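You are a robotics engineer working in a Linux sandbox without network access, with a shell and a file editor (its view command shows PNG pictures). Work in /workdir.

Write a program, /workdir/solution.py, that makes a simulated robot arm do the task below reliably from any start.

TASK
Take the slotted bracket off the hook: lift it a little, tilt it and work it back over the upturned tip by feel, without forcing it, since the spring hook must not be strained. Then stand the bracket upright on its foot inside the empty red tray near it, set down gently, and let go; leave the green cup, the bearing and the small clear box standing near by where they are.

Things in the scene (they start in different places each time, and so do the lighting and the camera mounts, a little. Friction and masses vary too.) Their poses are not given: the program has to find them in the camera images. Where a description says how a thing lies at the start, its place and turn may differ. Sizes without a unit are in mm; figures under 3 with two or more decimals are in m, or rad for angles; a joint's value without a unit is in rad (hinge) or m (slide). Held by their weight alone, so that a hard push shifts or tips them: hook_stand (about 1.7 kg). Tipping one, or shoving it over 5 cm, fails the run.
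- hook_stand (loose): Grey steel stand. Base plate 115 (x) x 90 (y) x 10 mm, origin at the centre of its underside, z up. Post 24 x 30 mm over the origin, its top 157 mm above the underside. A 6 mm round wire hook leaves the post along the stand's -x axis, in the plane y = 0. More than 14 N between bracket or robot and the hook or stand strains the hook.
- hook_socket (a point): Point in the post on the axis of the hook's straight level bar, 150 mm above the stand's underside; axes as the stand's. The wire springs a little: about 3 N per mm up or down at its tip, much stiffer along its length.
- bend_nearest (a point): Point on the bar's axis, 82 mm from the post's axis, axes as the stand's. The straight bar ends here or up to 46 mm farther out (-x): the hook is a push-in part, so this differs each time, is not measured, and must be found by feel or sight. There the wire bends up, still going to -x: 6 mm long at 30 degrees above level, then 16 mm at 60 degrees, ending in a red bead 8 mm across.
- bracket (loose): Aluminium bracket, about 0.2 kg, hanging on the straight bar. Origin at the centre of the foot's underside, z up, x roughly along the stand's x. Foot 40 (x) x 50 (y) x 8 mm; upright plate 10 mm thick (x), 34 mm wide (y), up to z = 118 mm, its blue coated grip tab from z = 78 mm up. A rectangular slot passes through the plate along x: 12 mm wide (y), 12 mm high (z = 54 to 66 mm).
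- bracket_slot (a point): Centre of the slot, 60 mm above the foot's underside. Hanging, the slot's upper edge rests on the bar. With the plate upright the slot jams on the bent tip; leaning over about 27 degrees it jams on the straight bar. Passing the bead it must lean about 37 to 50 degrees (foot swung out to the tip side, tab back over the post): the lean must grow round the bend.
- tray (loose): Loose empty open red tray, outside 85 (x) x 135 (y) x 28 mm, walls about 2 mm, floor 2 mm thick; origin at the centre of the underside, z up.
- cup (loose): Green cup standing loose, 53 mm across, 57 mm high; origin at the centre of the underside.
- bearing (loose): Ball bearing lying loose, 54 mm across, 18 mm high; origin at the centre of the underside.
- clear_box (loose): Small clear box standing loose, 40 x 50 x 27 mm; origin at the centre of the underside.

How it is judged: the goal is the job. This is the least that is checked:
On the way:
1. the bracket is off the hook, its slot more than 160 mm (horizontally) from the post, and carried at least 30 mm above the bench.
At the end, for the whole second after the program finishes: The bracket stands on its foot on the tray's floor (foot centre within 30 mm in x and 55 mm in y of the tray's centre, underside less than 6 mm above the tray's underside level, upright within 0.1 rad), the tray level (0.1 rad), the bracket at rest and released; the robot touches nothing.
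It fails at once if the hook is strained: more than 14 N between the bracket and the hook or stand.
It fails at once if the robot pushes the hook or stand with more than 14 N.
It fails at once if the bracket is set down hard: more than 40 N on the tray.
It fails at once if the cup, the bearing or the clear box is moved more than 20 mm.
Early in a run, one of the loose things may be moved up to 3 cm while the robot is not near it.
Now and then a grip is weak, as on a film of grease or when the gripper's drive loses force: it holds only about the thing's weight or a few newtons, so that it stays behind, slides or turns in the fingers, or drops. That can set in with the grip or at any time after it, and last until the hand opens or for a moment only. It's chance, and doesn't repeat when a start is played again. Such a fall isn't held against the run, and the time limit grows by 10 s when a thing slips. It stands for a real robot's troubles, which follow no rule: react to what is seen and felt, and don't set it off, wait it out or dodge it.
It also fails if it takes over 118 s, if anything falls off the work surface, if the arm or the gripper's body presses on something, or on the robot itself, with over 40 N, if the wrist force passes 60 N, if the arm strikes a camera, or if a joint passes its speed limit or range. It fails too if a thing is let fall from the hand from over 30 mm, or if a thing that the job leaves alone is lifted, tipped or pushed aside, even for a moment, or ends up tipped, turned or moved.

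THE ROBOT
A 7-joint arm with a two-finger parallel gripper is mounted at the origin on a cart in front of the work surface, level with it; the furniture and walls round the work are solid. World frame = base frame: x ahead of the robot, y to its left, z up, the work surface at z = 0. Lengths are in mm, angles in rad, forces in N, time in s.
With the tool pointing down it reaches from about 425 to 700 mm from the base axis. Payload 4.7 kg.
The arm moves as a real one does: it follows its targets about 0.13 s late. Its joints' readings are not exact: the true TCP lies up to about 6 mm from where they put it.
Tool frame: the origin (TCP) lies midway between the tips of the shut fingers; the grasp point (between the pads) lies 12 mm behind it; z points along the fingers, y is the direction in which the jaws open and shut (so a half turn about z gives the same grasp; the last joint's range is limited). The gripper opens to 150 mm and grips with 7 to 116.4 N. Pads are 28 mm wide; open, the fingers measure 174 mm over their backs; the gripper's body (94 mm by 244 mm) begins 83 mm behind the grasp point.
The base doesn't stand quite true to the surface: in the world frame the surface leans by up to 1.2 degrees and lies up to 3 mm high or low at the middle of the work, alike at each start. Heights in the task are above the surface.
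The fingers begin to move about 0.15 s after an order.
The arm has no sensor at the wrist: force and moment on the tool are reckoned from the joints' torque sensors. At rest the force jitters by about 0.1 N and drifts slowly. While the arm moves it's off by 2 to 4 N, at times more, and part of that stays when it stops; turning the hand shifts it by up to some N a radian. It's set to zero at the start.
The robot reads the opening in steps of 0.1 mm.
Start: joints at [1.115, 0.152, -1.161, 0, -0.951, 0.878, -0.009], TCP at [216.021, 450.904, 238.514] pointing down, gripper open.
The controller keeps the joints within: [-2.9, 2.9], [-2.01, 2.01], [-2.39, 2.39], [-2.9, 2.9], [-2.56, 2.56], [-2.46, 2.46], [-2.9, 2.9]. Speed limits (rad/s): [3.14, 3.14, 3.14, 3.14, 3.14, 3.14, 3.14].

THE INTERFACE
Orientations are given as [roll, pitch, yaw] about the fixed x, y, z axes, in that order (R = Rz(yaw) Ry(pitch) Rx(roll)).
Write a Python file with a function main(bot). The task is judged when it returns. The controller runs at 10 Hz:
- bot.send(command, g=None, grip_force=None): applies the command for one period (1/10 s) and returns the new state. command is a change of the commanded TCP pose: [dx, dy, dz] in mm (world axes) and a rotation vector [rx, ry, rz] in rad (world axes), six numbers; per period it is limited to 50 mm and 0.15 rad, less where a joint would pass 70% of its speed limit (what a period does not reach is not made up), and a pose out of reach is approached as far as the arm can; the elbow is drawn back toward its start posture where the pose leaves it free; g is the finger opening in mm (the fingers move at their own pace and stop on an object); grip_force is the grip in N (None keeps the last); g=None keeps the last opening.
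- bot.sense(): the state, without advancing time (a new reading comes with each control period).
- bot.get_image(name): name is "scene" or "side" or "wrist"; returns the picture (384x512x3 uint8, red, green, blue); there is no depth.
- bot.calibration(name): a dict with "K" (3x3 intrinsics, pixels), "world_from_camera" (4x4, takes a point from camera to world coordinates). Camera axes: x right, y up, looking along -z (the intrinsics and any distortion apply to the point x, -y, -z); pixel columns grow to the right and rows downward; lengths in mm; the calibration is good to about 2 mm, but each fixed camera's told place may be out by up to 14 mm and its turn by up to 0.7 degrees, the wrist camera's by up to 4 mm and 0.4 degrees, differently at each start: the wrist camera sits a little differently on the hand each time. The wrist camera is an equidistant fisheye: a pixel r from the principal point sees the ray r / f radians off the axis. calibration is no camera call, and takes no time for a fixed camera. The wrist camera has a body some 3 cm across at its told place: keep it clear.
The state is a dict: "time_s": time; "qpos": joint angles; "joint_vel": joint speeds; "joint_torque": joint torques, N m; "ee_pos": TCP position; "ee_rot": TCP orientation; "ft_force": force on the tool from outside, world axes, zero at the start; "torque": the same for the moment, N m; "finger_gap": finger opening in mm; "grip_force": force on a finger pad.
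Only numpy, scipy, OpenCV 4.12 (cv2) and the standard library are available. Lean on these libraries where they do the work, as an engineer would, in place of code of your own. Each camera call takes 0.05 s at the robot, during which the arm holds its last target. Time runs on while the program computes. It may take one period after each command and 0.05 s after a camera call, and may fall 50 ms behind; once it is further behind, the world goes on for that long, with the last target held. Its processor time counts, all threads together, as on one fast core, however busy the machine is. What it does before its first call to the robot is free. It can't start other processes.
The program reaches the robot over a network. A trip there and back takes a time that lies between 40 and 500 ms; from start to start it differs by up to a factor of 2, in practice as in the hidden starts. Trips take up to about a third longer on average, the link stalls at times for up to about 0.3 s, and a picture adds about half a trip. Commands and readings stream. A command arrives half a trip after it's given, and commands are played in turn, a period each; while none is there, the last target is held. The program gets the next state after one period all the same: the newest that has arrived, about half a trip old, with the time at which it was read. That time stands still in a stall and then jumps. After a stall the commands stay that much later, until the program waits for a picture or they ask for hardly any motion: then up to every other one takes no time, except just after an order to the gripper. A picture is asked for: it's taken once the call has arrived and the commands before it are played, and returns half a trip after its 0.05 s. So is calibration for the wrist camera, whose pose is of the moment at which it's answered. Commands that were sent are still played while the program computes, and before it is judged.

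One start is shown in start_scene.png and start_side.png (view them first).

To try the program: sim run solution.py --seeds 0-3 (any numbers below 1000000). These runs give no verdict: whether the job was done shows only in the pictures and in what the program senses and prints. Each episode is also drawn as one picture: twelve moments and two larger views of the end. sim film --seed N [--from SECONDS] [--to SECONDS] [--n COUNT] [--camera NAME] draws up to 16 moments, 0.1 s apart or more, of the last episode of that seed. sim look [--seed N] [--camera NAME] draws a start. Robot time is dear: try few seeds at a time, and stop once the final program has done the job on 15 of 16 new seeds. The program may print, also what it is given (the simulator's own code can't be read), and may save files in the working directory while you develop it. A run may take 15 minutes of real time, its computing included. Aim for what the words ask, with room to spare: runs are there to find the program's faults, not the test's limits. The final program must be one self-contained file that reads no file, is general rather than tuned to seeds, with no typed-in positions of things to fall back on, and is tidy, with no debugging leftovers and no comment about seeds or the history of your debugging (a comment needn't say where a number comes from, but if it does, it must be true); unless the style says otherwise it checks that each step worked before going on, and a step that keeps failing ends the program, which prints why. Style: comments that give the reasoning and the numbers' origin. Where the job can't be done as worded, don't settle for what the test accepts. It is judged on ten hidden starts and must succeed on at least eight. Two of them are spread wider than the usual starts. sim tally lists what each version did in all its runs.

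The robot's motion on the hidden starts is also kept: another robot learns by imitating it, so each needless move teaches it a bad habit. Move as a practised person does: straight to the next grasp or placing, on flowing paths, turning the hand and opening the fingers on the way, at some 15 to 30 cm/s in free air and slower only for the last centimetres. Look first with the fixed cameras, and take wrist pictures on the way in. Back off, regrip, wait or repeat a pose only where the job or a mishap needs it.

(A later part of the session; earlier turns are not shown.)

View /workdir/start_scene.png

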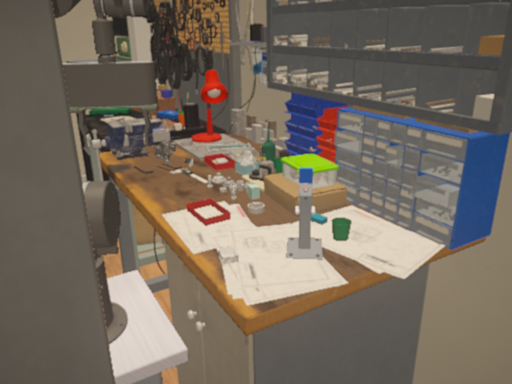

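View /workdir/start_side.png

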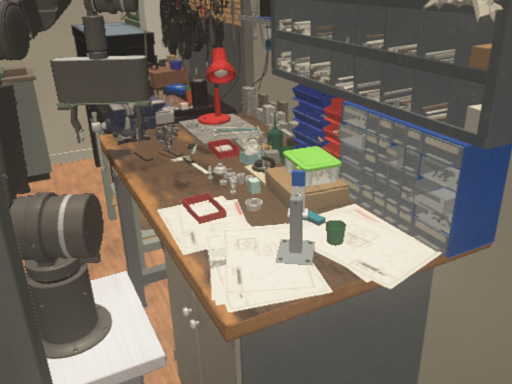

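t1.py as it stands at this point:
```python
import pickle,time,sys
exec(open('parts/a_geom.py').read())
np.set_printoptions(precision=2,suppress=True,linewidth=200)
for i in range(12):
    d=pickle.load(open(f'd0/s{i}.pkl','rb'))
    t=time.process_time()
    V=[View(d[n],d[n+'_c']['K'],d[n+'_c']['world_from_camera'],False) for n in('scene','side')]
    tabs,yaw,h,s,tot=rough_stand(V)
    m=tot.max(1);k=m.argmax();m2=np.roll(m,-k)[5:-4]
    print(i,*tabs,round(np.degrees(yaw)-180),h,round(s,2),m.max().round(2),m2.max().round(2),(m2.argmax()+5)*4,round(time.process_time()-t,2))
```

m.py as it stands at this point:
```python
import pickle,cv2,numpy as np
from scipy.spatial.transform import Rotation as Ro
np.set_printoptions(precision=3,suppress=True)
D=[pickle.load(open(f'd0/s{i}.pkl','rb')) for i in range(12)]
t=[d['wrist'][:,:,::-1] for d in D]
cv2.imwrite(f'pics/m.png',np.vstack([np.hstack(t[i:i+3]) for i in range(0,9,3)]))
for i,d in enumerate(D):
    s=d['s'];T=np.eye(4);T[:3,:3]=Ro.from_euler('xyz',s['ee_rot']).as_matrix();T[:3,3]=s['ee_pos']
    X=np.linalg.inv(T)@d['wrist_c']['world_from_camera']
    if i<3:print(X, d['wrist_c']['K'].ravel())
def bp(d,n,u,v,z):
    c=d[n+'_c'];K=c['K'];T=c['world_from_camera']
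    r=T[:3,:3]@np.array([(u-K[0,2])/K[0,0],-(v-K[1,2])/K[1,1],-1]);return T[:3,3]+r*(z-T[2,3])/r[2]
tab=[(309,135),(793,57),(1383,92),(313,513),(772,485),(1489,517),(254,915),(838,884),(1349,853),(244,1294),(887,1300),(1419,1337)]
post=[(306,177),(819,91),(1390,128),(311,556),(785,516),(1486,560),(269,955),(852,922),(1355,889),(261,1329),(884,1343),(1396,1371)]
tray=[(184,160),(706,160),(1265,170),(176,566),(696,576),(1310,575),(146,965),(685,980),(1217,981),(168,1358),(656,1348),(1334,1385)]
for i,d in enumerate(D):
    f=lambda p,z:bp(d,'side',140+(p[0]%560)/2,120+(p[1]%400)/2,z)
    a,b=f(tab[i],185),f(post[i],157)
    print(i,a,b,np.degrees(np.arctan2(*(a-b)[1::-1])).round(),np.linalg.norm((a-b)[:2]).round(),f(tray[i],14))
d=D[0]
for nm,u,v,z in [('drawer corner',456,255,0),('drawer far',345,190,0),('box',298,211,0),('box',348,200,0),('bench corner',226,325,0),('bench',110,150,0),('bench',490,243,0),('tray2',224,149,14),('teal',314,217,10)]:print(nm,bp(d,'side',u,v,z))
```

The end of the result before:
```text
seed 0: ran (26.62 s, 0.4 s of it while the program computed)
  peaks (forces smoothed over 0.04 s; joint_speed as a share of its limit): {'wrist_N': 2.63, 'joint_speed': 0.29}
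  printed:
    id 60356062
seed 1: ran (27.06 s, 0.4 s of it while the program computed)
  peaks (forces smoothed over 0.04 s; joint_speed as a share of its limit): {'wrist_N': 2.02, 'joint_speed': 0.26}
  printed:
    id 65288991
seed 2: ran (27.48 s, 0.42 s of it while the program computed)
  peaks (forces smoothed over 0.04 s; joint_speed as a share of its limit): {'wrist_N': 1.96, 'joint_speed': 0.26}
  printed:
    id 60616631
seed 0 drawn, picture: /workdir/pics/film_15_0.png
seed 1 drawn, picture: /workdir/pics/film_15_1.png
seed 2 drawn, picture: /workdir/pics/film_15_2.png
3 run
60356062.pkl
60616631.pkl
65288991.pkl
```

```bash
cd /workdir; mv d1/60356062.pkl d1/s0.pkl; mv d1/65288991.pkl d1/s1.pkl; mv d1/60616631.pkl d1/s2.pkl; python3 -c "import matplotlib;print(1)"
cat > m.py <<'E'
import pickle
exec(open('parts/a_geom.py').read())
np.set_printoptions(precision=2,suppress=True,linewidth=200)
D=[pickle.load(open(f'd1/s{i}.pkl','rb')) for i in range(3)]
cv2.imwrite('pics/m.png',np.hstack([np.vstack([p['im'] for p in d['pics'] if p['n']=='wrist' and p['tag']!='0']) for d in D])[:,:,::-1])
d=D[0]
for k,(T,s) in enumerate(d['log']):
    R=Rotation.from_euler('xyz',s['ee_rot']).as_matrix()
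    if k%2==0:print(k,s['time_s'],T[:3,3],s['ee_pos']-T[:3,3],np.degrees(rotvec_of(R@T[:3,:3].T)),s['ft_force'],s['torque'],s['finger_gap'])
for d in D:
  for p in d['pics']:
    print(p['n'],p['tag'],p['s0']['time_s'],p['s']['time_s'],p['s2']['time_s'],*[p[k]['ee_pos']-p['cmd'][:3,3] for k in('s0','s','s2')],p['s']['qpos'])
E
python3 m.py
```

View /workdir/pics/m.png

View /workdir/pics/film_15_0.png

```text
0 1.775 [215.93 448.51 234.65] [-0.05  0.31  0.13] [0.01 0.01 0.06] [ 0.19 -0.25 -0.12] [-0.04 -0.02 -0.  ] 149.985
2 1.9667 [218.22 443.54 235.06] [-2.35  5.27 -0.29] [-0.08  0.36  1.38] [ 0.26 -0.3  -0.18] [-0.04 -0.03  0.  ] 149.985
4 2.1417 [225.52 427.74 236.39] [-9.62 21.13 -1.45] [-0.33  1.46  5.47] [ 0.39  0.   -1.66] [ 0.01 -0.03  0.01] 134.73399999999998
6 2.3583 [238.86 398.85 238.81] [-19.13  48.65   2.03] [-0.06  2.43 11.85] [-0.79  1.05 -1.38] [ 0.15  0.21 -0.  ] 87.971
8 2.525 [257.81 357.82 242.25] [-33.79  77.54  -0.94] [-0.73  4.38 19.7 ] [-0.53  0.86 -0.74] [0.12 0.12 0.04] 54.338
10 2.7667 [280.84 307.93 246.43] [-41.05  93.29  -1.87] [-1.19  5.44 24.03] [ 0.58  1.38 -0.9 ] [0.15 0.09 0.05] 49.995
12 2.975 [305.75 253.98 250.95] [-47.56 101.14  -2.58] [-1.96  6.55 26.98] [ 2.03  1.28 -0.36] [ 0.2  -0.11  0.12] 49.995
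14 3.1667 [330.03 201.4  255.36] [-49.56 106.12  -2.71] [-2.2   6.89 28.33] [ 2.89 -0.98 -0.43] [-0.14 -0.16  0.1 ] 49.995
16 3.3667 [351.27 155.42 259.21] [-46.01  98.73  -2.02] [-2.18  6.42 26.26] [ 2.34 -3.21  0.36] [-0.45  0.04  0.02] 49.995
18 3.5667 [367.54 120.17 262.17] [-38.32  82.23  -0.69] [-1.92  5.3  21.64] [ 2.79 -3.45  0.76] [-0.39  0.03  0.07] 49.995
20 3.75 [377.83  97.89 264.04] [-29.22  62.47   0.85] [-1.58  3.97 16.23] [ 3.04 -3.79 -0.14] [-0.36  0.05  0.09] 49.995
22 3.9583 [382.39  88.02 264.86] [-17.01  35.63   3.  ] [-1.1   2.1   8.96] [ 2.62 -5.01  1.69] [-0.58  0.12  0.05] 49.995
24 4.1667 [383.14  86.38 265.  ] [-7.37 13.99  4.33] [-0.78  0.63  3.25] [ 3.56 -4.91  1.4 ] [-0.49  0.    0.12] 49.995
26 4.3667 [383.14  86.38 265.  ] [-2.55  3.7   4.65] [-0.63 -0.12  0.64] [ 3.07 -6.11  0.25] [-0.61  0.08  0.08] 49.995
28 4.575 [383.14  86.38 265.  ] [-0.63  2.03  4.87] [-0.55 -0.39  0.13] [ 3.04 -6.12  0.79] [-0.66  0.08  0.09] 49.995
30 5.4917 [385.07  85.08 263.26] [-1.61  3.68  5.61] [-0.23  0.18  0.14] [ 2.74 -6.43  1.07] [-0.72  0.13  0.07] 49.995
32 5.6833 [393.67  79.28 255.48] [-9.77  8.6  13.21] [1.32 2.58 0.05] [ 2.54 -6.06  1.41] [-0.7   0.14  0.07] 49.995
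34 5.8917 [405.78  71.11 244.52] [-17.89  13.02  18.92] [ 2.71  5.08 -0.13] [ 3.25 -6.07  1.9 ] [-0.66  0.04  0.12] 49.995
36 6.075 [414.39  65.31 236.74] [-18.65  14.22  20.34] [ 2.94  5.18 -0.05] [ 2.89 -5.14  2.23] [-0.5   0.15  0.08] 49.995
38 6.2833 [416.31  64.01 235.  ] [-9.44  8.   11.31] [ 1.07  2.46 -0.01] [ 3.51 -6.    1.53] [-0.52  0.18  0.04] 49.995
40 6.4833 [416.31  64.01 235.  ] [-2.26  3.51  5.21] [-0.27  0.38  0.04] [ 2.78 -5.74  2.85] [-0.57  0.26 -0.  ] 49.995
42 6.6833 [416.31  64.01 235.  ] [0.07 2.33 3.97] [-0.62 -0.29  0.06] [ 2.54 -5.44  2.99] [-0.5   0.33 -0.02] 49.995
44 7.525 [416.62  63.8  234.9 ] [0.09 2.58 4.03] [-0.99 -0.92  0.08] [ 2.34 -5.35  2.85] [-0.48  0.37 -0.04] 49.995
46 7.675 [418.33  62.65 234.39] [-1.61  3.73  4.54] [-2.96 -3.84  0.09] [ 2.35 -5.32  2.89] [-0.47  0.37 -0.03] 49.995
48 7.9167 [421.57  60.46 233.41] [-6.06  5.75  3.26] [-6.42 -8.37  0.6 ] [ 3.13 -5.78  2.07] [-0.53  0.21  0.05] 49.995
50 8.1167 [425.63  57.72 232.19] [-8.23  9.19  4.2 ] [ -8.77 -12.07   0.87] [ 3.41 -5.41  2.28] [-0.55  0.1   0.09] 49.995
52 8.3333 [429.41  55.17 231.05] [-9.1   8.93  3.99] [ -9.15 -12.39   0.94] [ 2.4  -6.57  2.98] [-0.89  0.11  0.06] 49.995
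54 8.5333 [431.93  53.48 230.29] [-7.65  7.88  3.55] [-7.51 -9.9   1.03] [ 3.41 -5.51  1.04] [-0.75 -0.2   0.21] 49.995
56 8.725 [432.84  52.86 230.01] [-3.99  2.41  2.81] [-4.58 -5.68  0.53] [ 3.08 -5.64  0.66] [-0.87 -0.3   0.26] 49.995
58 8.925 [432.89  52.83 230.  ] [-1.14  0.3   2.2 ] [-1.89 -1.9   0.33] [ 3.14 -6.53 -0.11] [-1.01 -0.46  0.3 ] 49.995
60 9.1167 [432.89  52.83 230.  ] [0.42 1.43 3.27] [-0.78 -0.65  0.31] [ 2.49 -7.35 -0.54] [-1.19 -0.39  0.33] 49.995
62 9.9333 [433.27  52.57 230.08] [-0.18  2.42  3.81] [-0.57 -0.39  0.29] [ 2.62 -7.38 -0.31] [-1.24 -0.44  0.36] 49.995
64 10.15 [440.61  47.62 231.55] [-7.52  7.36  2.34] [-0.57 -0.39  0.26] [ 2.72 -7.26 -0.21] [-1.19 -0.44  0.35] 49.995
66 10.3167 [458.75  35.38 235.2 ] [-24.99  18.65  -1.11] [-0.58 -0.3   0.18] [ 2.75 -7.29 -0.22] [-1.23 -0.46  0.38] 34.74400000000001
68 10.5333 [481.64  19.94 239.8 ] [-38.57  28.06  -3.79] [-0.58 -0.29  0.27] [ 1.92 -5.97 -0.66] [-0.99 -0.34  0.3 ] 10.504
70 10.725 [499.78   7.71 243.45] [-38.37  28.64  -3.87] [-0.59 -0.36  0.3 ] [ 2.96 -6.13  0.62] [-1.05 -0.45  0.32] 9.999
72 10.9417 [507.12   2.76 244.92] [-21.65  16.62  -0.8 ] [-0.6  -0.37  0.18] [ 2.92 -5.68 -0.94] [-0.9  -0.48  0.29] 9.999
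74 11.1417 [507.5   2.5 245. ] [-2.92  5.79  2.32] [-0.6  -0.86  0.16] [ 3.83 -6.92 -0.42] [-1.12 -0.53  0.3 ] 9.999
76 11.3083 [507.5   2.5 245. ] [0.3  2.84 3.47] [-0.55 -0.56  0.22] [ 2.23 -6.86 -1.58] [-1.08 -0.38  0.3 ] 9.999
78 13.0333 [508.34   3.74 245.  ] [-0.62  0.81  3.91] [-0.55 -0.39  0.22] [ 2.36 -6.29 -1.6 ] [-1.02 -0.44  0.31] 9.999
80 13.225 [510.02   6.23 245.  ] [-2.3  -1.68  3.91] [-0.55 -0.39  0.22] [ 2.34 -6.33 -1.61] [-1.   -0.44  0.29] 9.999
82 13.4333 [511.69   8.72 245.  ] [-2.75 -3.84  3.75] [-0.55 -0.37  0.09] [ 1.65 -6.68 -1.25] [-1.07 -0.3   0.28] 9.999
84 13.6333 [513.37  11.2  245.  ] [-2.72 -3.08  3.81] [-0.55 -0.39  0.16] [ 2.22 -7.27 -1.25] [-1.2  -0.39  0.34] 9.999
86 13.8167 [515.05  13.69 245.  ] [-3.05 -2.79  3.86] [-0.54 -0.39  0.22] [ 2.69 -7.34 -1.08] [-1.2  -0.46  0.34] 9.999
88 13.9917 [516.73  16.18 245.  ] [-3.27 -2.79  3.87] [-0.54 -0.39  0.25] [ 2.03 -6.69 -0.42] [-1.1  -0.34  0.32] 9.999
90 14.225 [518.4   18.67 245.  ] [-3.   -2.29  3.87] [-0.54 -0.39  0.26] [ 2.1  -6.55 -0.39] [-1.1  -0.33  0.32] 9.999
92 14.4333 [520.08  21.15 245.  ] [-2.94 -2.18  3.87] [-0.54 -0.39  0.26] [ 2.35 -7.23 -0.49] [-1.2  -0.39  0.34] 9.999
94 14.6333 [521.76  23.64 245.  ] [-2.93 -2.19  3.87] [-0.54 -0.39  0.26] [ 2.36 -7.51 -0.68] [-1.24 -0.4   0.35] 9.999
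96 14.8083 [523.44  26.13 245.  ] [-3.14 -2.5   3.87] [-0.54 -0.39  0.26] [ 2.66 -7.19 -0.58] [-1.19 -0.44  0.35] 9.999
98 15.025 [525.11  28.61 245.  ] [-3.   -2.27  3.87] [-0.53 -0.39  0.26] [ 2.74 -7.18 -0.72] [-1.18 -0.47  0.34] 9.999
100 15.225 [526.79  31.1  245.  ] [-3.01 -2.25  3.87] [-0.53 -0.39  0.26] [ 2.42 -7.58 -0.1 ] [-1.27 -0.39  0.35] 9.999
102 15.4333 [528.47  33.59 245.  ] [-2.97 -2.66  3.88] [-0.59 -0.39  0.24] [ 2.49 -7.89 -0.61] [-1.31 -0.43  0.37] 9.999
104 15.6 [530.15  36.08 245.  ] [-3.26 -3.09  3.88] [-0.58 -0.39  0.24] [ 2.62 -8.1  -0.59] [-1.33 -0.44  0.38] 9.999
106 15.825 [531.82  38.56 245.  ] [-3.06 -2.76  3.87] [-0.58 -0.39  0.24] [ 3.07 -7.41 -0.89] [-1.21 -0.51  0.37] 9.999
108 16.0167 [532.66  39.81 245.  ] [-2.29 -1.61  3.88] [-0.58 -0.39  0.24] [ 2.92 -6.74 -0.67] [-1.11 -0.5   0.33] 9.999
110 16.225 [532.66  39.81 245.  ] [-0.54  0.99  3.87] [-0.58 -0.39  0.24] [ 2.99 -6.73 -0.51] [-1.11 -0.49  0.34] 9.999
112 16.4 [532.66  39.81 245.  ] [0.13 2.06 3.86] [-0.58 -0.39  0.25] [ 2.48 -6.81 -0.31] [-1.13 -0.41  0.33] 9.999
114 16.6333 [532.66  39.81 245.  ] [0.19 2.09 3.9 ] [-0.58 -0.39  0.24] [ 2.64 -6.77 -0.35] [-1.12 -0.44  0.33] 9.999
116 16.8 [532.48  39.53 245.5 ] [0.4  2.37 3.42] [-1.21  0.03  0.24] [ 2.66 -6.73 -0.39] [-1.1  -0.43  0.32] 9.999
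118 17.025 [532.1   38.98 246.47] [0.8  2.92 2.46] [-2.48  0.88  0.23] [ 2.65 -6.82 -0.37] [-1.12 -0.43  0.32] 9.999
120 17.2083 [531.73  38.43 247.41] [2.26 4.23 2.43] [-3.3   1.37  0.36] [ 3.35 -6.03 -0.82] [-1.03 -0.5   0.31] 9.999
122 17.4167 [531.36  37.88 248.33] [2.1  3.62 2.68] [-3.17  1.25  0.26] [ 3.24 -7.08 -1.11] [-1.24 -0.51  0.32] 9.999
124 17.6167 [530.99  37.33 249.21] [-0.7   2.86  2.44] [-3.14  1.6   0.18] [ 3.16 -7.6  -2.1 ] [-1.35 -0.5   0.31] 9.999
126 17.8333 [530.63  36.78 250.07] [0.58 2.98 2.53] [-3.    1.28  0.16] [ 2.4  -6.18 -1.52] [-1.17 -0.33  0.22] 9.999
128 18.0083 [530.26  36.24 250.9 ] [1.08 3.15 2.43] [-3.15  1.3   0.14] [ 3.18 -6.33 -1.03] [-1.24 -0.45  0.22] 9.999
130 18.225 [529.9   35.71 251.7 ] [0.86 3.16 2.4 ] [-3.05  1.25  0.13] [ 3.37 -6.39 -1.13] [-1.29 -0.44  0.17] 9.999
132 18.375 [529.54  35.17 252.48] [0.93 2.93 2.16] [-3.42  1.46  0.11] [ 3.58 -6.5  -0.82] [-1.4  -0.45  0.17] 9.999
134 18.625 [529.18  34.65 253.22] [0.75 1.53 2.19] [-3.26  1.26  0.04] [ 3.59 -6.37 -0.4 ] [-1.4  -0.41  0.12] 9.999
136 18.8083 [528.83  34.12 253.94] [0.82 2.47 2.3 ] [-3.25  1.32  0.06] [ 3.64 -6.48 -0.55] [-1.46 -0.41  0.1 ] 9.999
138 19.0167 [528.48  33.61 254.63] [0.82 2.88 2.45] [-3.14  1.28  0.05] [ 4.16 -7.33 -0.7 ] [-1.64 -0.48  0.08] 9.999
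140 19.225 [528.14  33.1  255.3 ] [0.8  3.01 2.56] [-3.07  1.24  0.04] [ 4.47 -6.39 -0.54] [-1.51 -0.5   0.01] 9.999
142 19.425 [527.8   32.6  255.94] [0.81 3.05 2.63] [-3.07  1.23  0.02] [ 3.97 -6.53 -1.03] [-1.59 -0.39 -0.01] 9.999
144 19.6 [527.47  32.11 256.55] [0.84 3.12 2.59] [-3.22  1.34  0.01] [ 4.67 -5.76 -0.56] [-1.48 -0.48 -0.05] 9.999
146 19.8083 [527.15  31.63 257.13] [0.82 3.1  2.67] [-3.17  1.31 -0.01] [ 4.4  -5.9   0.01] [-1.52 -0.39 -0.08] 9.999
148 20.0167 [526.83  31.15 257.69] [0.8  3.06 2.75] [-3.11  1.27 -0.03] [ 4.17 -5.56  0.12] [-1.5  -0.36 -0.12] 9.999
150 20.2 [526.51  30.69 258.22] [0.81 3.09 2.75] [-3.22  1.34 -0.05] [ 4.31 -5.28  0.27] [-1.46 -0.33 -0.14] 9.999
152 20.4333 [526.21  30.24 258.73] [0.75 2.99 2.89] [-3.01  1.2  -0.07] [ 4.6  -6.2  -0.04] [-1.67 -0.35 -0.2 ] 9.999
154 20.625 [525.91  29.8  259.21] [0.75 2.98 2.92] [-3.06  1.24 -0.09] [ 5.01 -5.95 -0.27] [-1.68 -0.4  -0.24] 9.999
156 20.8083 [525.62  29.37 259.67] [0.77 2.99 2.92] [-3.16  1.31 -0.11] [ 4.51 -5.84  0.22] [-1.65 -0.29 -0.25] 9.999
158 21.0167 [525.34  28.95 260.1 ] [0.74 2.96 2.98] [-3.11  1.28 -0.12] [ 4.32 -5.7   0.14] [-1.66 -0.24 -0.28] 9.999
160 21.2333 [525.07  28.54 260.51] [0.71 2.9  3.06] [-3.    1.21 -0.14] [ 4.17 -5.92  0.69] [-1.69 -0.17 -0.29] 9.999
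162 21.3917 [524.8   28.15 260.9 ] [0.75 2.96 3.02] [-3.26  1.39 -0.16] [ 3.9  -5.64  1.05] [-1.64 -0.13 -0.32] 9.999
164 21.6083 [524.55  27.77 261.26] [0.71 2.89 3.1 ] [-3.15  1.33 -0.18] [ 4.11 -5.31 -0.04] [-1.68 -0.11 -0.36] 9.999
166 21.7917 [524.3   27.41 261.6 ] [0.72 2.9  3.11] [-3.26  1.4  -0.21] [ 4.39 -4.74  0.02] [-1.62 -0.13 -0.38] 9.999
168 22.025 [524.07  27.06 261.92] [0.66 2.8  3.21] [-3.03  1.28 -0.24] [ 3.99 -5.15  0.4 ] [-1.67 -0.05 -0.39] 9.999
170 22.15 [523.84  26.73 262.22] [0.73 2.91 3.13] [-3.5   1.61 -0.26] [ 4.   -5.21  0.3 ] [-1.7  -0.04 -0.42] 9.999
172 22.4333 [523.63  26.41 262.49] [0.62 2.72 3.3 ] [-2.96  1.28 -0.31] [ 4.15 -4.79  0.52] [-1.67 -0.02 -0.45] 9.999
174 22.6333 [523.43  26.11 262.75] [0.78 2.87 3.48] [-3.27  1.59 -0.42] [ 4.04 -5.55  0.29] [-1.79  0.02 -0.49] 9.999
176 22.825 [523.33  25.97 262.87] [0.56 2.67 3.39] [-2.72  1.29 -0.46] [ 4.26 -5.12  0.15] [-1.74  0.02 -0.54] 9.999
178 23.0167 [523.33  25.97 262.87] [0.37 2.35 3.63] [-1.56  0.39 -0.37] [ 4.06 -5.91  0.78] [-1.84  0.05 -0.57] 9.999
180 23.2333 [523.33  25.97 262.87] [0.14 2.03 3.74] [-0.62 -0.28 -0.34] [ 3.74 -6.    0.71] [-1.87  0.12 -0.55] 9.999
182 23.425 [523.33  25.97 262.87] [0.27 2.15 3.98] [-0.56 -0.38 -0.31] [ 3.77 -6.04  0.55] [-1.88  0.14 -0.56] 9.999
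scene 0 0.0 0.2667 0.2667 [0. 0. 0.] [0.06 0.06 0.11] [0.06 0.06 0.11] [ 1.11  0.16 -1.16  0.   -0.96  0.88 -0.01]
side 0 0.2667 0.675 0.675 [0.06 0.06 0.11] [0.04 0.09 0.14] [0.04 0.09 0.14] [ 1.11  0.16 -1.16  0.   -0.96  0.88 -0.01]
wrist 0 0.675 1.0583 1.2583 [0.04 0.09 0.14] [0.05 0.09 0.14] [0.05 0.08 0.14] [ 1.11  0.16 -1.16  0.   -0.96  0.88 -0.01]
wrist 1 4.575 5.0333 5.275 [-0.63  2.03  4.87] [0.26 2.37 3.92] [0.3  2.39 3.87] [ 0.68 -0.36 -1.63 -0.4  -1.08  0.66  1.18]
wrist 1b 6.6833 7.1167 7.325 [0.07 2.33 3.97] [0.42 2.37 3.97] [0.41 2.37 3.94] [ 0.81 -0.41 -1.84 -0.6  -1.04  0.55  1.35]
wrist 2 9.225 9.625 9.8417 [0.49 1.9  3.7 ] [0.2  2.21 3.89] [0.2  2.18 3.88] [ 0.13 -0.03 -1.34 -0.01 -1.02  0.8   0.71]
wrist 3 11.4333 11.825 12.075 [0.57 2.44 3.84] [0.28 2.44 3.94] [0.24 2.44 3.92] [ 0.01  0.17 -1.12 -0.01 -0.95  0.9   0.6 ]
scene 3 12.075 12.4833 12.4833 [0.24 2.44 3.92] [0.22 2.44 3.91] [0.22 2.44 3.91] [ 0.01  0.17 -1.12 -0.01 -0.95  0.9   0.6 ]
side 3 12.4833 12.9333 12.9333 [0.22 2.44 3.91] [0.22 2.06 3.91] [0.22 2.06 3.91] [ 0.01  0.17 -1.12 -0.01 -0.95  0.9   0.6 ]
wrist 4 23.525 23.9583 24.4083 [0.24 2.19 3.98] [0.15 2.27 3.97] [0.15 2.27 3.97] [-0.63 -0.08 -1.63  0.8  -0.96  0.64 -0.02]
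scene 4 24.4083 24.85 24.85 [0.15 2.27 3.97] [0.16 2.27 3.97] [0.16 2.27 3.97] [-0.63 -0.08 -1.63  0.8  -0.96  0.64 -0.02]
side 4 24.85 25.1833 25.1833 [0.16 2.27 3.97] [1.02 1.66 3.97] [1.02 1.66 3.97] [-0.63 -0.08 -1.63  0.8  -0.96  0.64 -0.02]
scene 0 0.0 0.3 0.3 [0. 0. 0.] [0.02 0.09 0.12] [0.02 0.09 0.12] [ 1.11  0.16 -1.16  0.   -0.96  0.88 -0.01]
side 0 0.3 0.7583 0.7583 [0.02 0.09 0.12] [0.04 0.09 0.14] [0.04 0.09 0.14] [ 1.11  0.16 -1.16  0.   -0.96  0.88 -0.01]
wrist 0 0.7583 1.175 1.5167 [0.04 0.09 0.14] [0.05 0.09 0.14] [0.05 0.09 0.15] [ 1.11  0.16 -1.16  0.   -0.96  0.88 -0.01]
wrist 1 4.8 5.2833 5.5333 [-0.8   1.73  3.24] [0.48 2.45 4.01] [0.55 2.48 4.06] [ 0.69 -0.48 -1.7  -0.2  -1.02  0.53  0.48]
wrist 1b 6.9417 7.4 7.675 [-0.26  1.59  3.89] [0.4  2.41 4.08] [0.39 2.42 4.06] [ 0.78 -0.58 -1.94 -0.35 -0.94  0.34  0.61]
wrist 2 9.575 10.0167 10.3 [1.15 1.9  3.24] [0.28 2.21 3.92] [0.21 2.23 3.9 ] [ 0.44  0.07 -1.26 -0.01 -0.97  0.84  0.26]
wrist 3 11.8417 12.3333 12.575 [0.46 2.18 3.47] [0.12 2.49 3.92] [0.1  2.47 3.89] [ 0.39  0.32 -0.96 -0.01 -0.88  0.97  0.21]
scene 3 12.575 12.9583 12.9583 [0.1  2.47 3.89] [0.08 2.47 3.88] [0.08 2.47 3.88] [ 0.39  0.32 -0.96 -0.01 -0.88  0.97  0.21]
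side 3 12.9583 13.45 13.45 [0.08 2.47 3.88] [0.08 2.46 3.88] [0.08 2.46 3.88] [ 0.39  0.32 -0.96 -0.01 -0.88  0.97  0.21]
wrist 4 24.025 24.5333 24.7833 [0.08 2.25 3.97] [-0.24  2.29  3.84] [-0.24  2.28  3.84] [-0.15  0.31 -1.21  0.78 -0.93  0.9  -0.19]
scene 4 24.7833 25.2 25.2 [-0.24  2.28  3.84] [-0.11  1.99  3.84] [-0.11  1.99  3.84] [-0.15  0.31 -1.21  0.78 -0.93  0.9  -0.2 ]
side 4 25.2 25.6417 25.6417 [-0.11  1.99  3.84] [-0.06  1.89  3.84] [-0.06  1.89  3.84] [-0.15  0.31 -1.21  0.78 -0.93  0.9  -0.19]
scene 0 0.0 0.3167 0.3167 [0. 0. 0.] [0.02 0.09 0.12] [0.02 0.09 0.12] [ 1.11  0.16 -1.16  0.   -0.96  0.88 -0.01]
side 0 0.3167 0.7333 0.7333 [0.02 0.09 0.12] [0.06 0.09 0.15] [0.06 0.09 0.15] [ 1.11  0.16 -1.16  0.   -0.96  0.88 -0.01]
wrist 0 0.7333 1.1167 1.4167 [0.06 0.09 0.15] [0.05 0.09 0.14] [0.06 0.09 0.14] [ 1.11  0.16 -1.16  0.   -0.96  0.88 -0.01]
wrist 1 4.7333 5.3083 5.5917 [-0.48  2.    4.66] [0.19 2.18 4.62] [0.24 2.2  3.97] [ 0.88 -0.18 -1.5  -0.37 -0.98  0.65  1.06]
wrist 1b 6.9833 7.4417 7.7167 [0.02 2.16 3.76] [0.41 2.5  4.01] [0.4  2.51 3.97] [ 0.97 -0.22 -1.71 -0.58 -0.93  0.51  1.23]
wrist 2 9.6167 10.1333 10.4 [0.57 1.76 3.53] [0.23 2.2  3.9 ] [0.22 2.17 3.89] [ 0.45  0.19 -1.13 -0.01 -0.93  0.88  0.69]
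wrist 3 12.0083 12.4833 12.7417 [0.48 2.5  3.72] [0.25 2.55 4.05] [0.22 2.54 4.05] [ 0.35  0.4  -0.86 -0.01 -0.85  1.02  0.59]
scene 3 12.7417 13.2917 13.2917 [0.22 2.54 4.05] [0.33 2.21 4.05] [0.33 2.21 4.05] [ 0.35  0.4  -0.86 -0.01 -0.85  1.02  0.59]
side 3 13.2917 13.7583 13.7583 [0.33 2.21 4.05] [0.36 2.11 4.05] [0.36 2.11 4.05] [ 0.35  0.4  -0.86 -0.01 -0.85  1.02  0.59]
wrist 4 24.3583 24.8 25.2 [0.24 2.23 3.99] [0.16 2.27 3.97] [0.16 2.27 3.97] [-0.18  0.12 -1.44  0.79 -0.87  0.66  0.05]
scene 4 25.2 25.625 25.625 [0.16 2.27 3.97] [0.16 2.27 3.97] [0.16 2.27 3.97] [-0.18  0.12 -1.44  0.79 -0.87  0.66  0.05]
side 4 25.625 26.0583 26.0583 [0.16 2.27 3.97] [0.3  2.01 3.97] [0.3  2.01 3.97] [-0.18  0.12 -1.44  0.79 -0.87  0.66  0.05]
Traceback (most recent call last):
  File "<string>", line 1, in <module>
    import matplotlib;print(1)
    ^^^^^^^^^^^^^^^^^
ModuleNotFoundError: No module named 'matplotlib'
```

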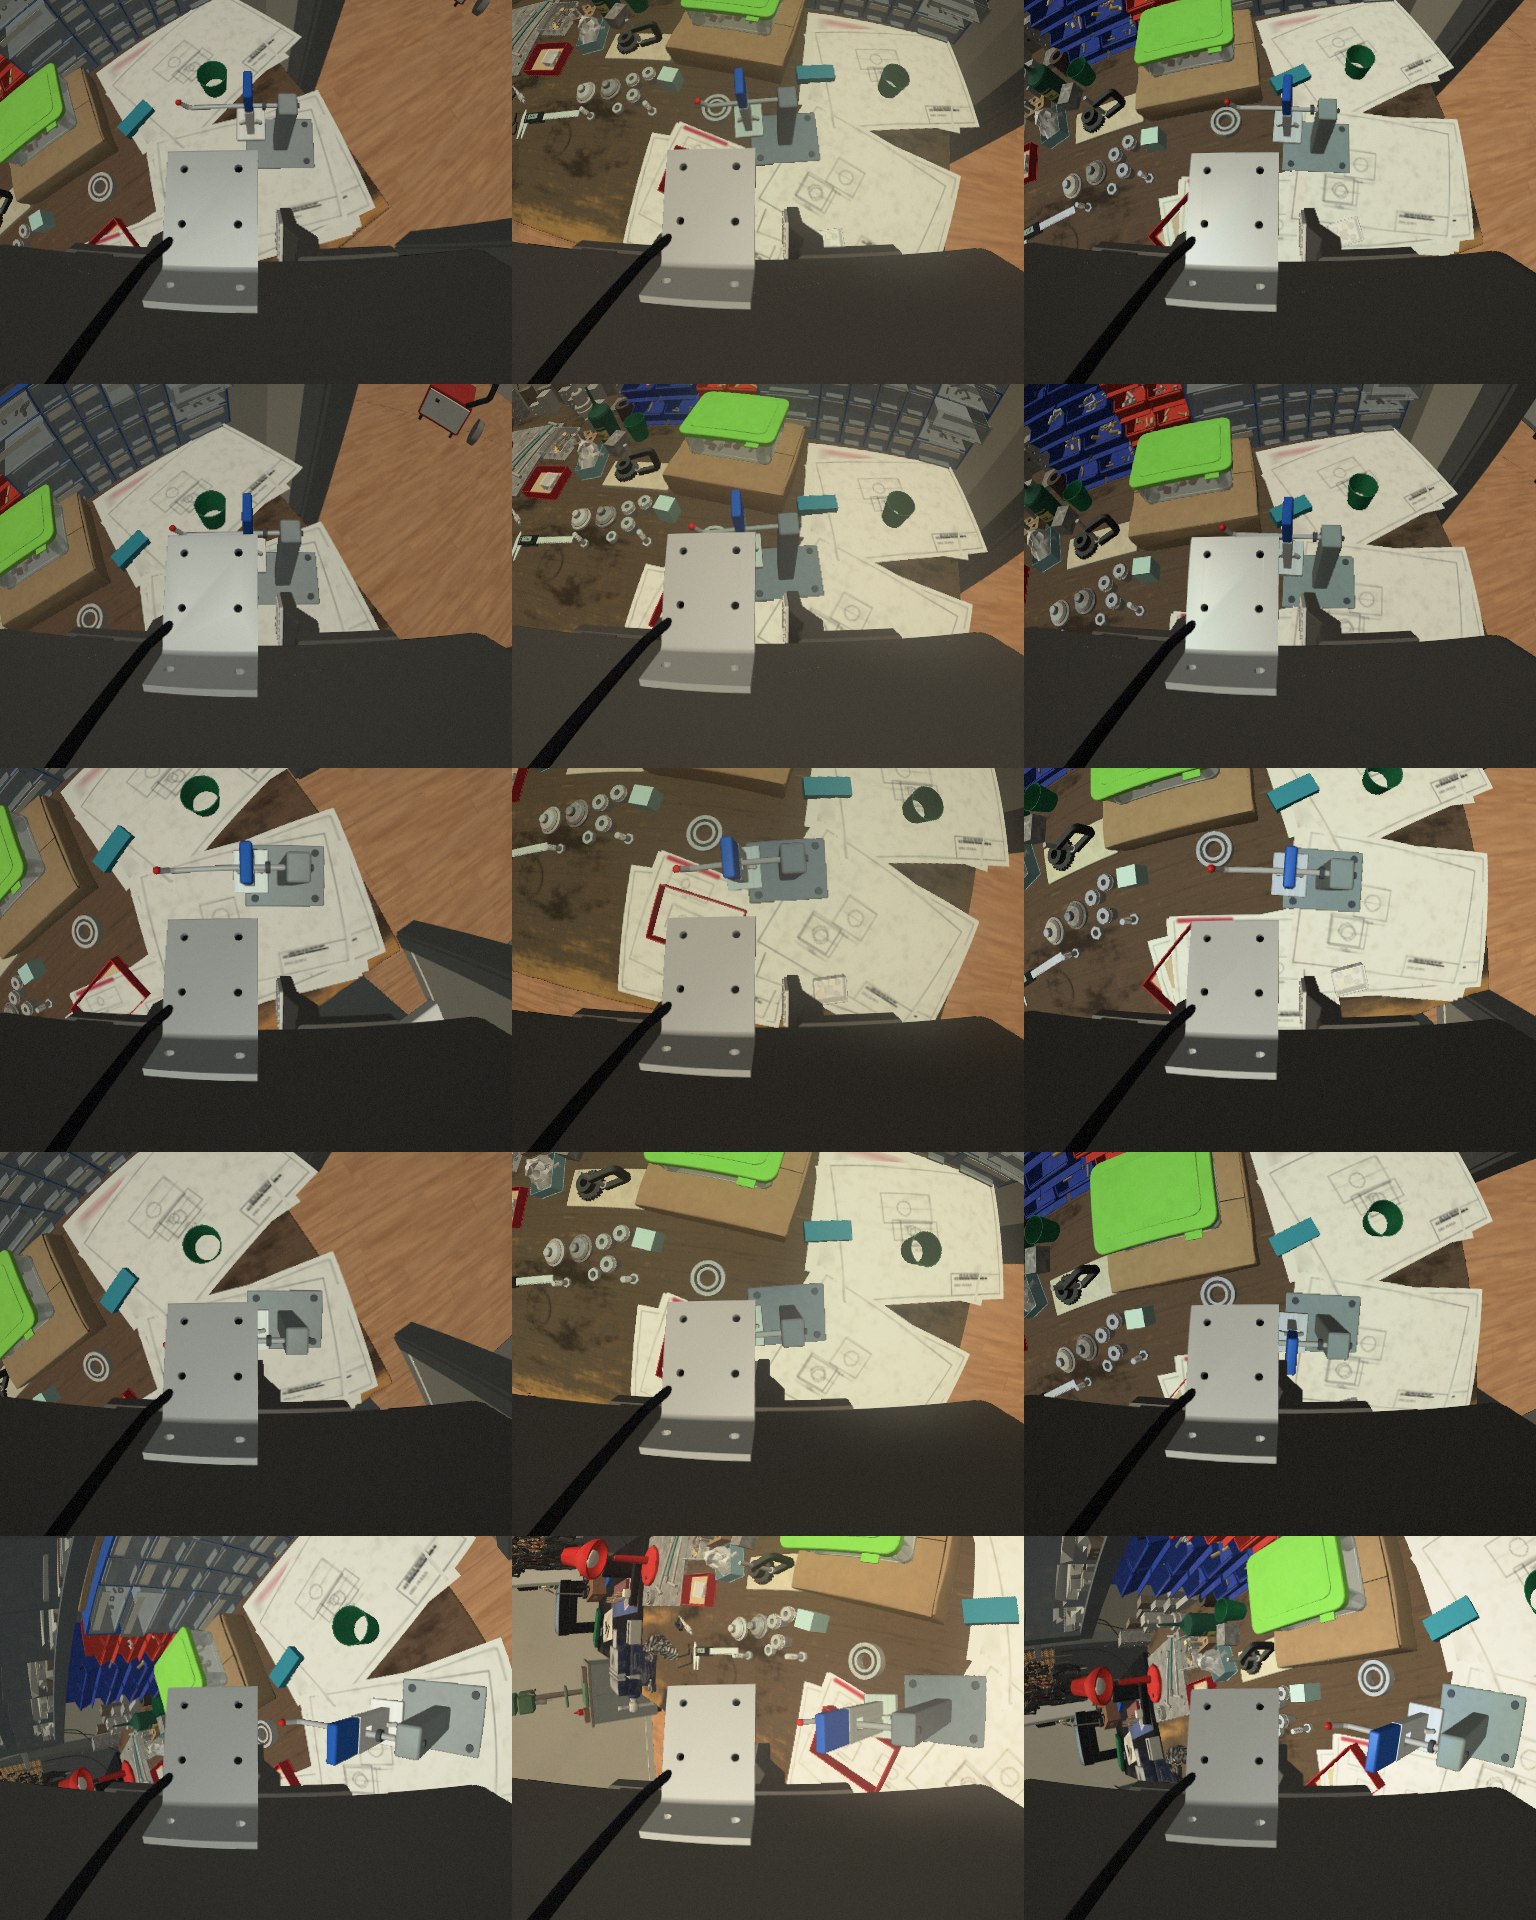

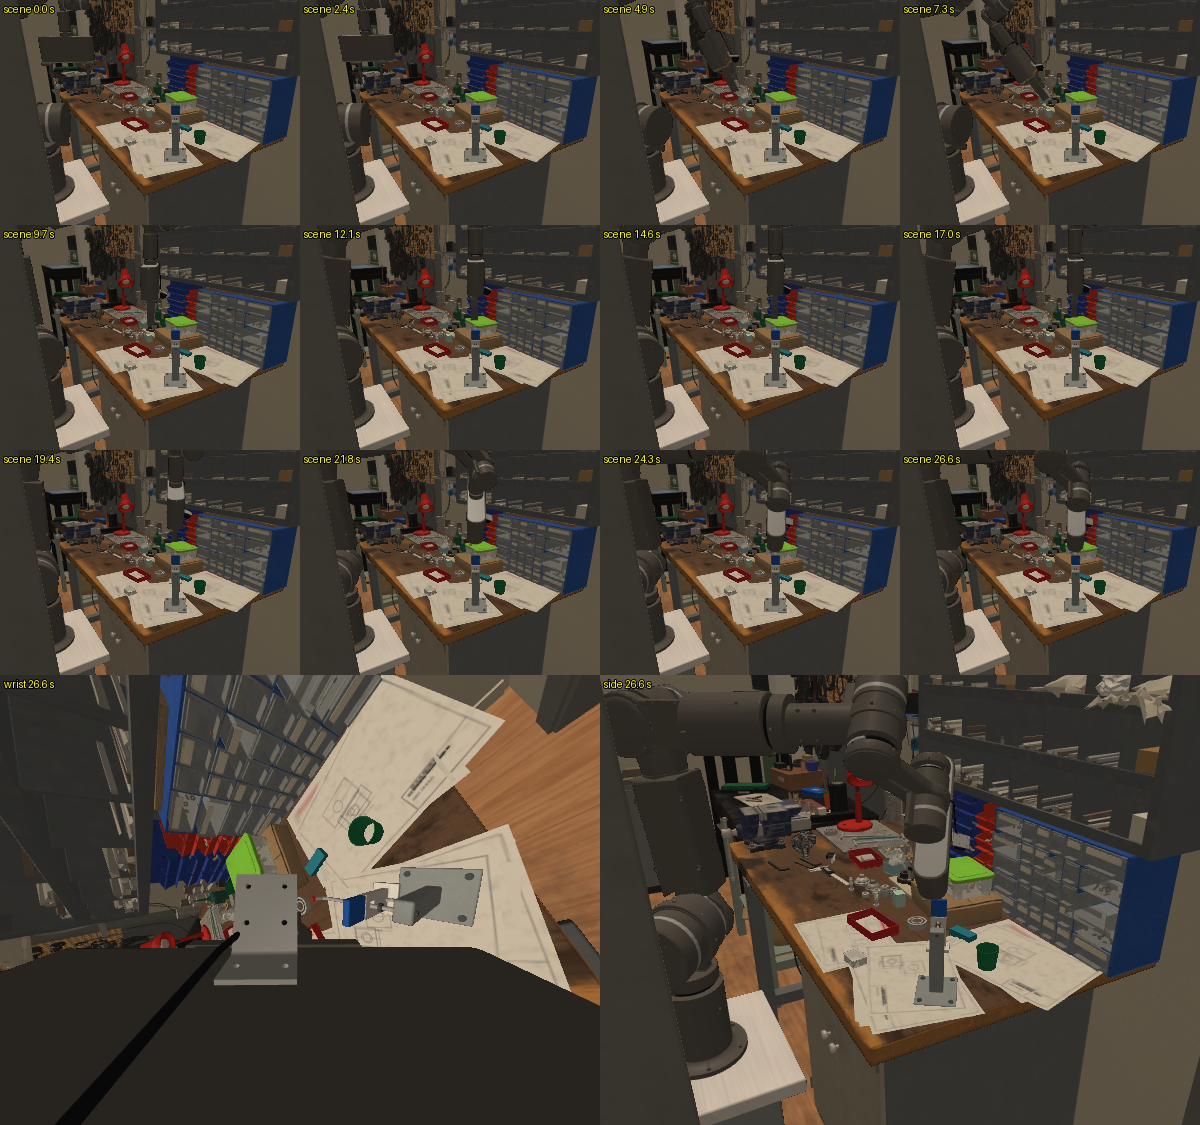

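```bash
cd /workdir; cat > m.py <<'E'
import pickle
exec(open('parts/a_geom.py').read())
np.set_printoptions(precision=4,suppress=True,linewidth=200)
D=[pickle.load(open(f'd1/s{i}.pkl','rb')) for i in range(3)]
g=lambda i,t:[p['im'] for p in D[i]['pics'] if p['n']=='wrist' and p['tag']==t][0][:,:,::-1]
z=lambda im,x,y:cv2.resize(im[y:y+120,x:x+190],None,fx=5,fy=5,interpolation=cv2.INTER_CUBIC)
cv2.imwrite('pics/m.png',np.vstack([np.hstack([z(g(0,'1'),150,60),z(g(0,'2'),145,50)]),np.hstack([z(g(1,'1'),150,60),z(g(2,'2'),165,50)]),np.hstack([z(g(2,'4'),295,130),np.hstack([z(g(0,'0'),75,160)[:,:475],z(g(0,'0'),320,160)[:,:475]])])]))
S=[s for d in D for _,s in d['log'][::3]]
Q=np.array([s['qpos'] for s in S]);Pp=np.array([s['ee_pos'] for s in S]);Rr=Rotation.from_euler('xyz',[s['ee_rot'] for s in S]).as_matrix()
q0=D[0]['pics'][0]['s']['qpos'];s0=D[0]['pics'][0]['s']
def fk(x,Q):
    R=np.tile(Rotation.from_euler('xyz',s0['ee_rot']).as_matrix(),(len(Q),1,1));p=np.tile(s0['ee_pos'],(len(Q),1))
    for j in range(6,-1,-1):
        w=unit(x[j*6:j*6+3]);c=x[j*6+3:j*6+6]
        A=turn(np.outer(Q[:,j]-q0[j],w));p=np.einsum('nij,nj->ni',A,p-c)+c;R=A@R
    return R,p
def res(x):
    R,p=fk(x,Q);X=x.reshape(7,6);return np.r_[(p-Pp).ravel(),300*rotvec_of(R@Rr.transpose(0,2,1)).ravel(),np.linalg.norm(X[:,:3],axis=1)-1,(X[:,:3]*X[:,3:]).sum(1)]
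r=np.array([np.cos(q0[0]),np.sin(q0[0]),0]);t=np.cross(UP,r)
x0=np.r_[UP,0,0,0,t,0,0,200,-t,0,0,700,r,0,0,700,-t,*(400*r+600*UP),t,*(500*r+500*UP),-UP,*(500*r)]
o=least_squares(res,x0);print(np.abs(o.fun).max());B=np.c_[r,t,UP];X=o.x.reshape(7,6);print(np.c_[X[:,:3]@B,X[:,3:]@B],q0)
pickle.dump((o.x,q0,s0),open('fk.pkl','wb'))
off=q0-np.array([1.115, 0.152, -1.161, 0, -0.951, 0.878, -0.009]);print(off)
for d in D:
  for p in d['pics']:
    if p['n']=='wrist':
        q=p['s']['qpos'][None];R,a=fk(o.x,q);R2,b=fk(o.x,q-off);print(p['tag'],(b-a)[0],np.degrees(rotvec_of(R2[0]@R[0].T)))
E
python3 m.py
```

View /workdir/pics/m.png

```text
5.596157360596013e-10
[[  -0.        0.        1.       -0.        0.       -0.    ]
 [   0.        1.        0.        0.       -0.      241.04  ]
 [   0.       -1.       -0.       53.8541   -0.      578.3682]
 [   0.9685   -0.        0.2492 -136.2219   10.14    529.465 ]
 [   0.0011   -1.       -0.0043  414.4547   -2.4137  671.0871]
 [  -0.0011    1.        0.0043  501.9755   -1.9994  596.7354]
 [  -0.011     0.0043   -0.9999  495.3276    7.592    -5.4295]] [ 1.1092  0.1583 -1.1607  0.0044 -0.956   0.8776 -0.0093]
[-0.0058  0.0063  0.0003  0.0044 -0.005  -0.0004 -0.0003]
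0 [0.0357 2.1338 3.4532] [ 0.437  -0.4888  0.2479]
1 [1.8484 1.751  3.5028] [ 0.167  -0.6308  0.3365]
1b [1.985  2.7141 3.6508] [ 0.2284 -0.5888  0.4301]
2 [1.9072 0.7885 3.0987] [-0.1644 -0.6352  0.2518]
3 [1.8428 0.998  3.584 ] [-0.2359 -0.6114  0.244 ]
4 [0.4156 0.57   1.2552] [-0.5051 -0.2713  0.1224]
0 [0.0358 2.1338 3.4531] [ 0.437  -0.4888  0.2479]
1 [1.2745 1.617  3.8445] [ 0.1939 -0.6265  0.2784]
1b [1.0696 2.4148 4.3989] [ 0.2366 -0.6066  0.3516]
2 [1.4574 1.5246 3.3505] [ 0.0365 -0.6551  0.2527]
3 [1.165  1.9086 3.9455] [ 0.0122 -0.6547  0.2398]
4 [0.2671 1.3328 1.5683] [-0.318  -0.4792  0.1171]
0 [0.0357 2.1338 3.4531] [ 0.437  -0.4887  0.2479]
1 [0.9864 2.4006 4.112 ] [ 0.2902 -0.585   0.3438]
1b [0.8356 3.3729 4.3667] [ 0.33   -0.5377  0.4393]
2 [1.3162 1.7702 3.6325] [ 0.0448 -0.6547  0.2524]
3 [1.1724 2.0149 4.1332] [-0.0157 -0.6544  0.2369]
4 [0.1982 1.1794 2.0251] [-0.3365 -0.4648  0.1245]
```

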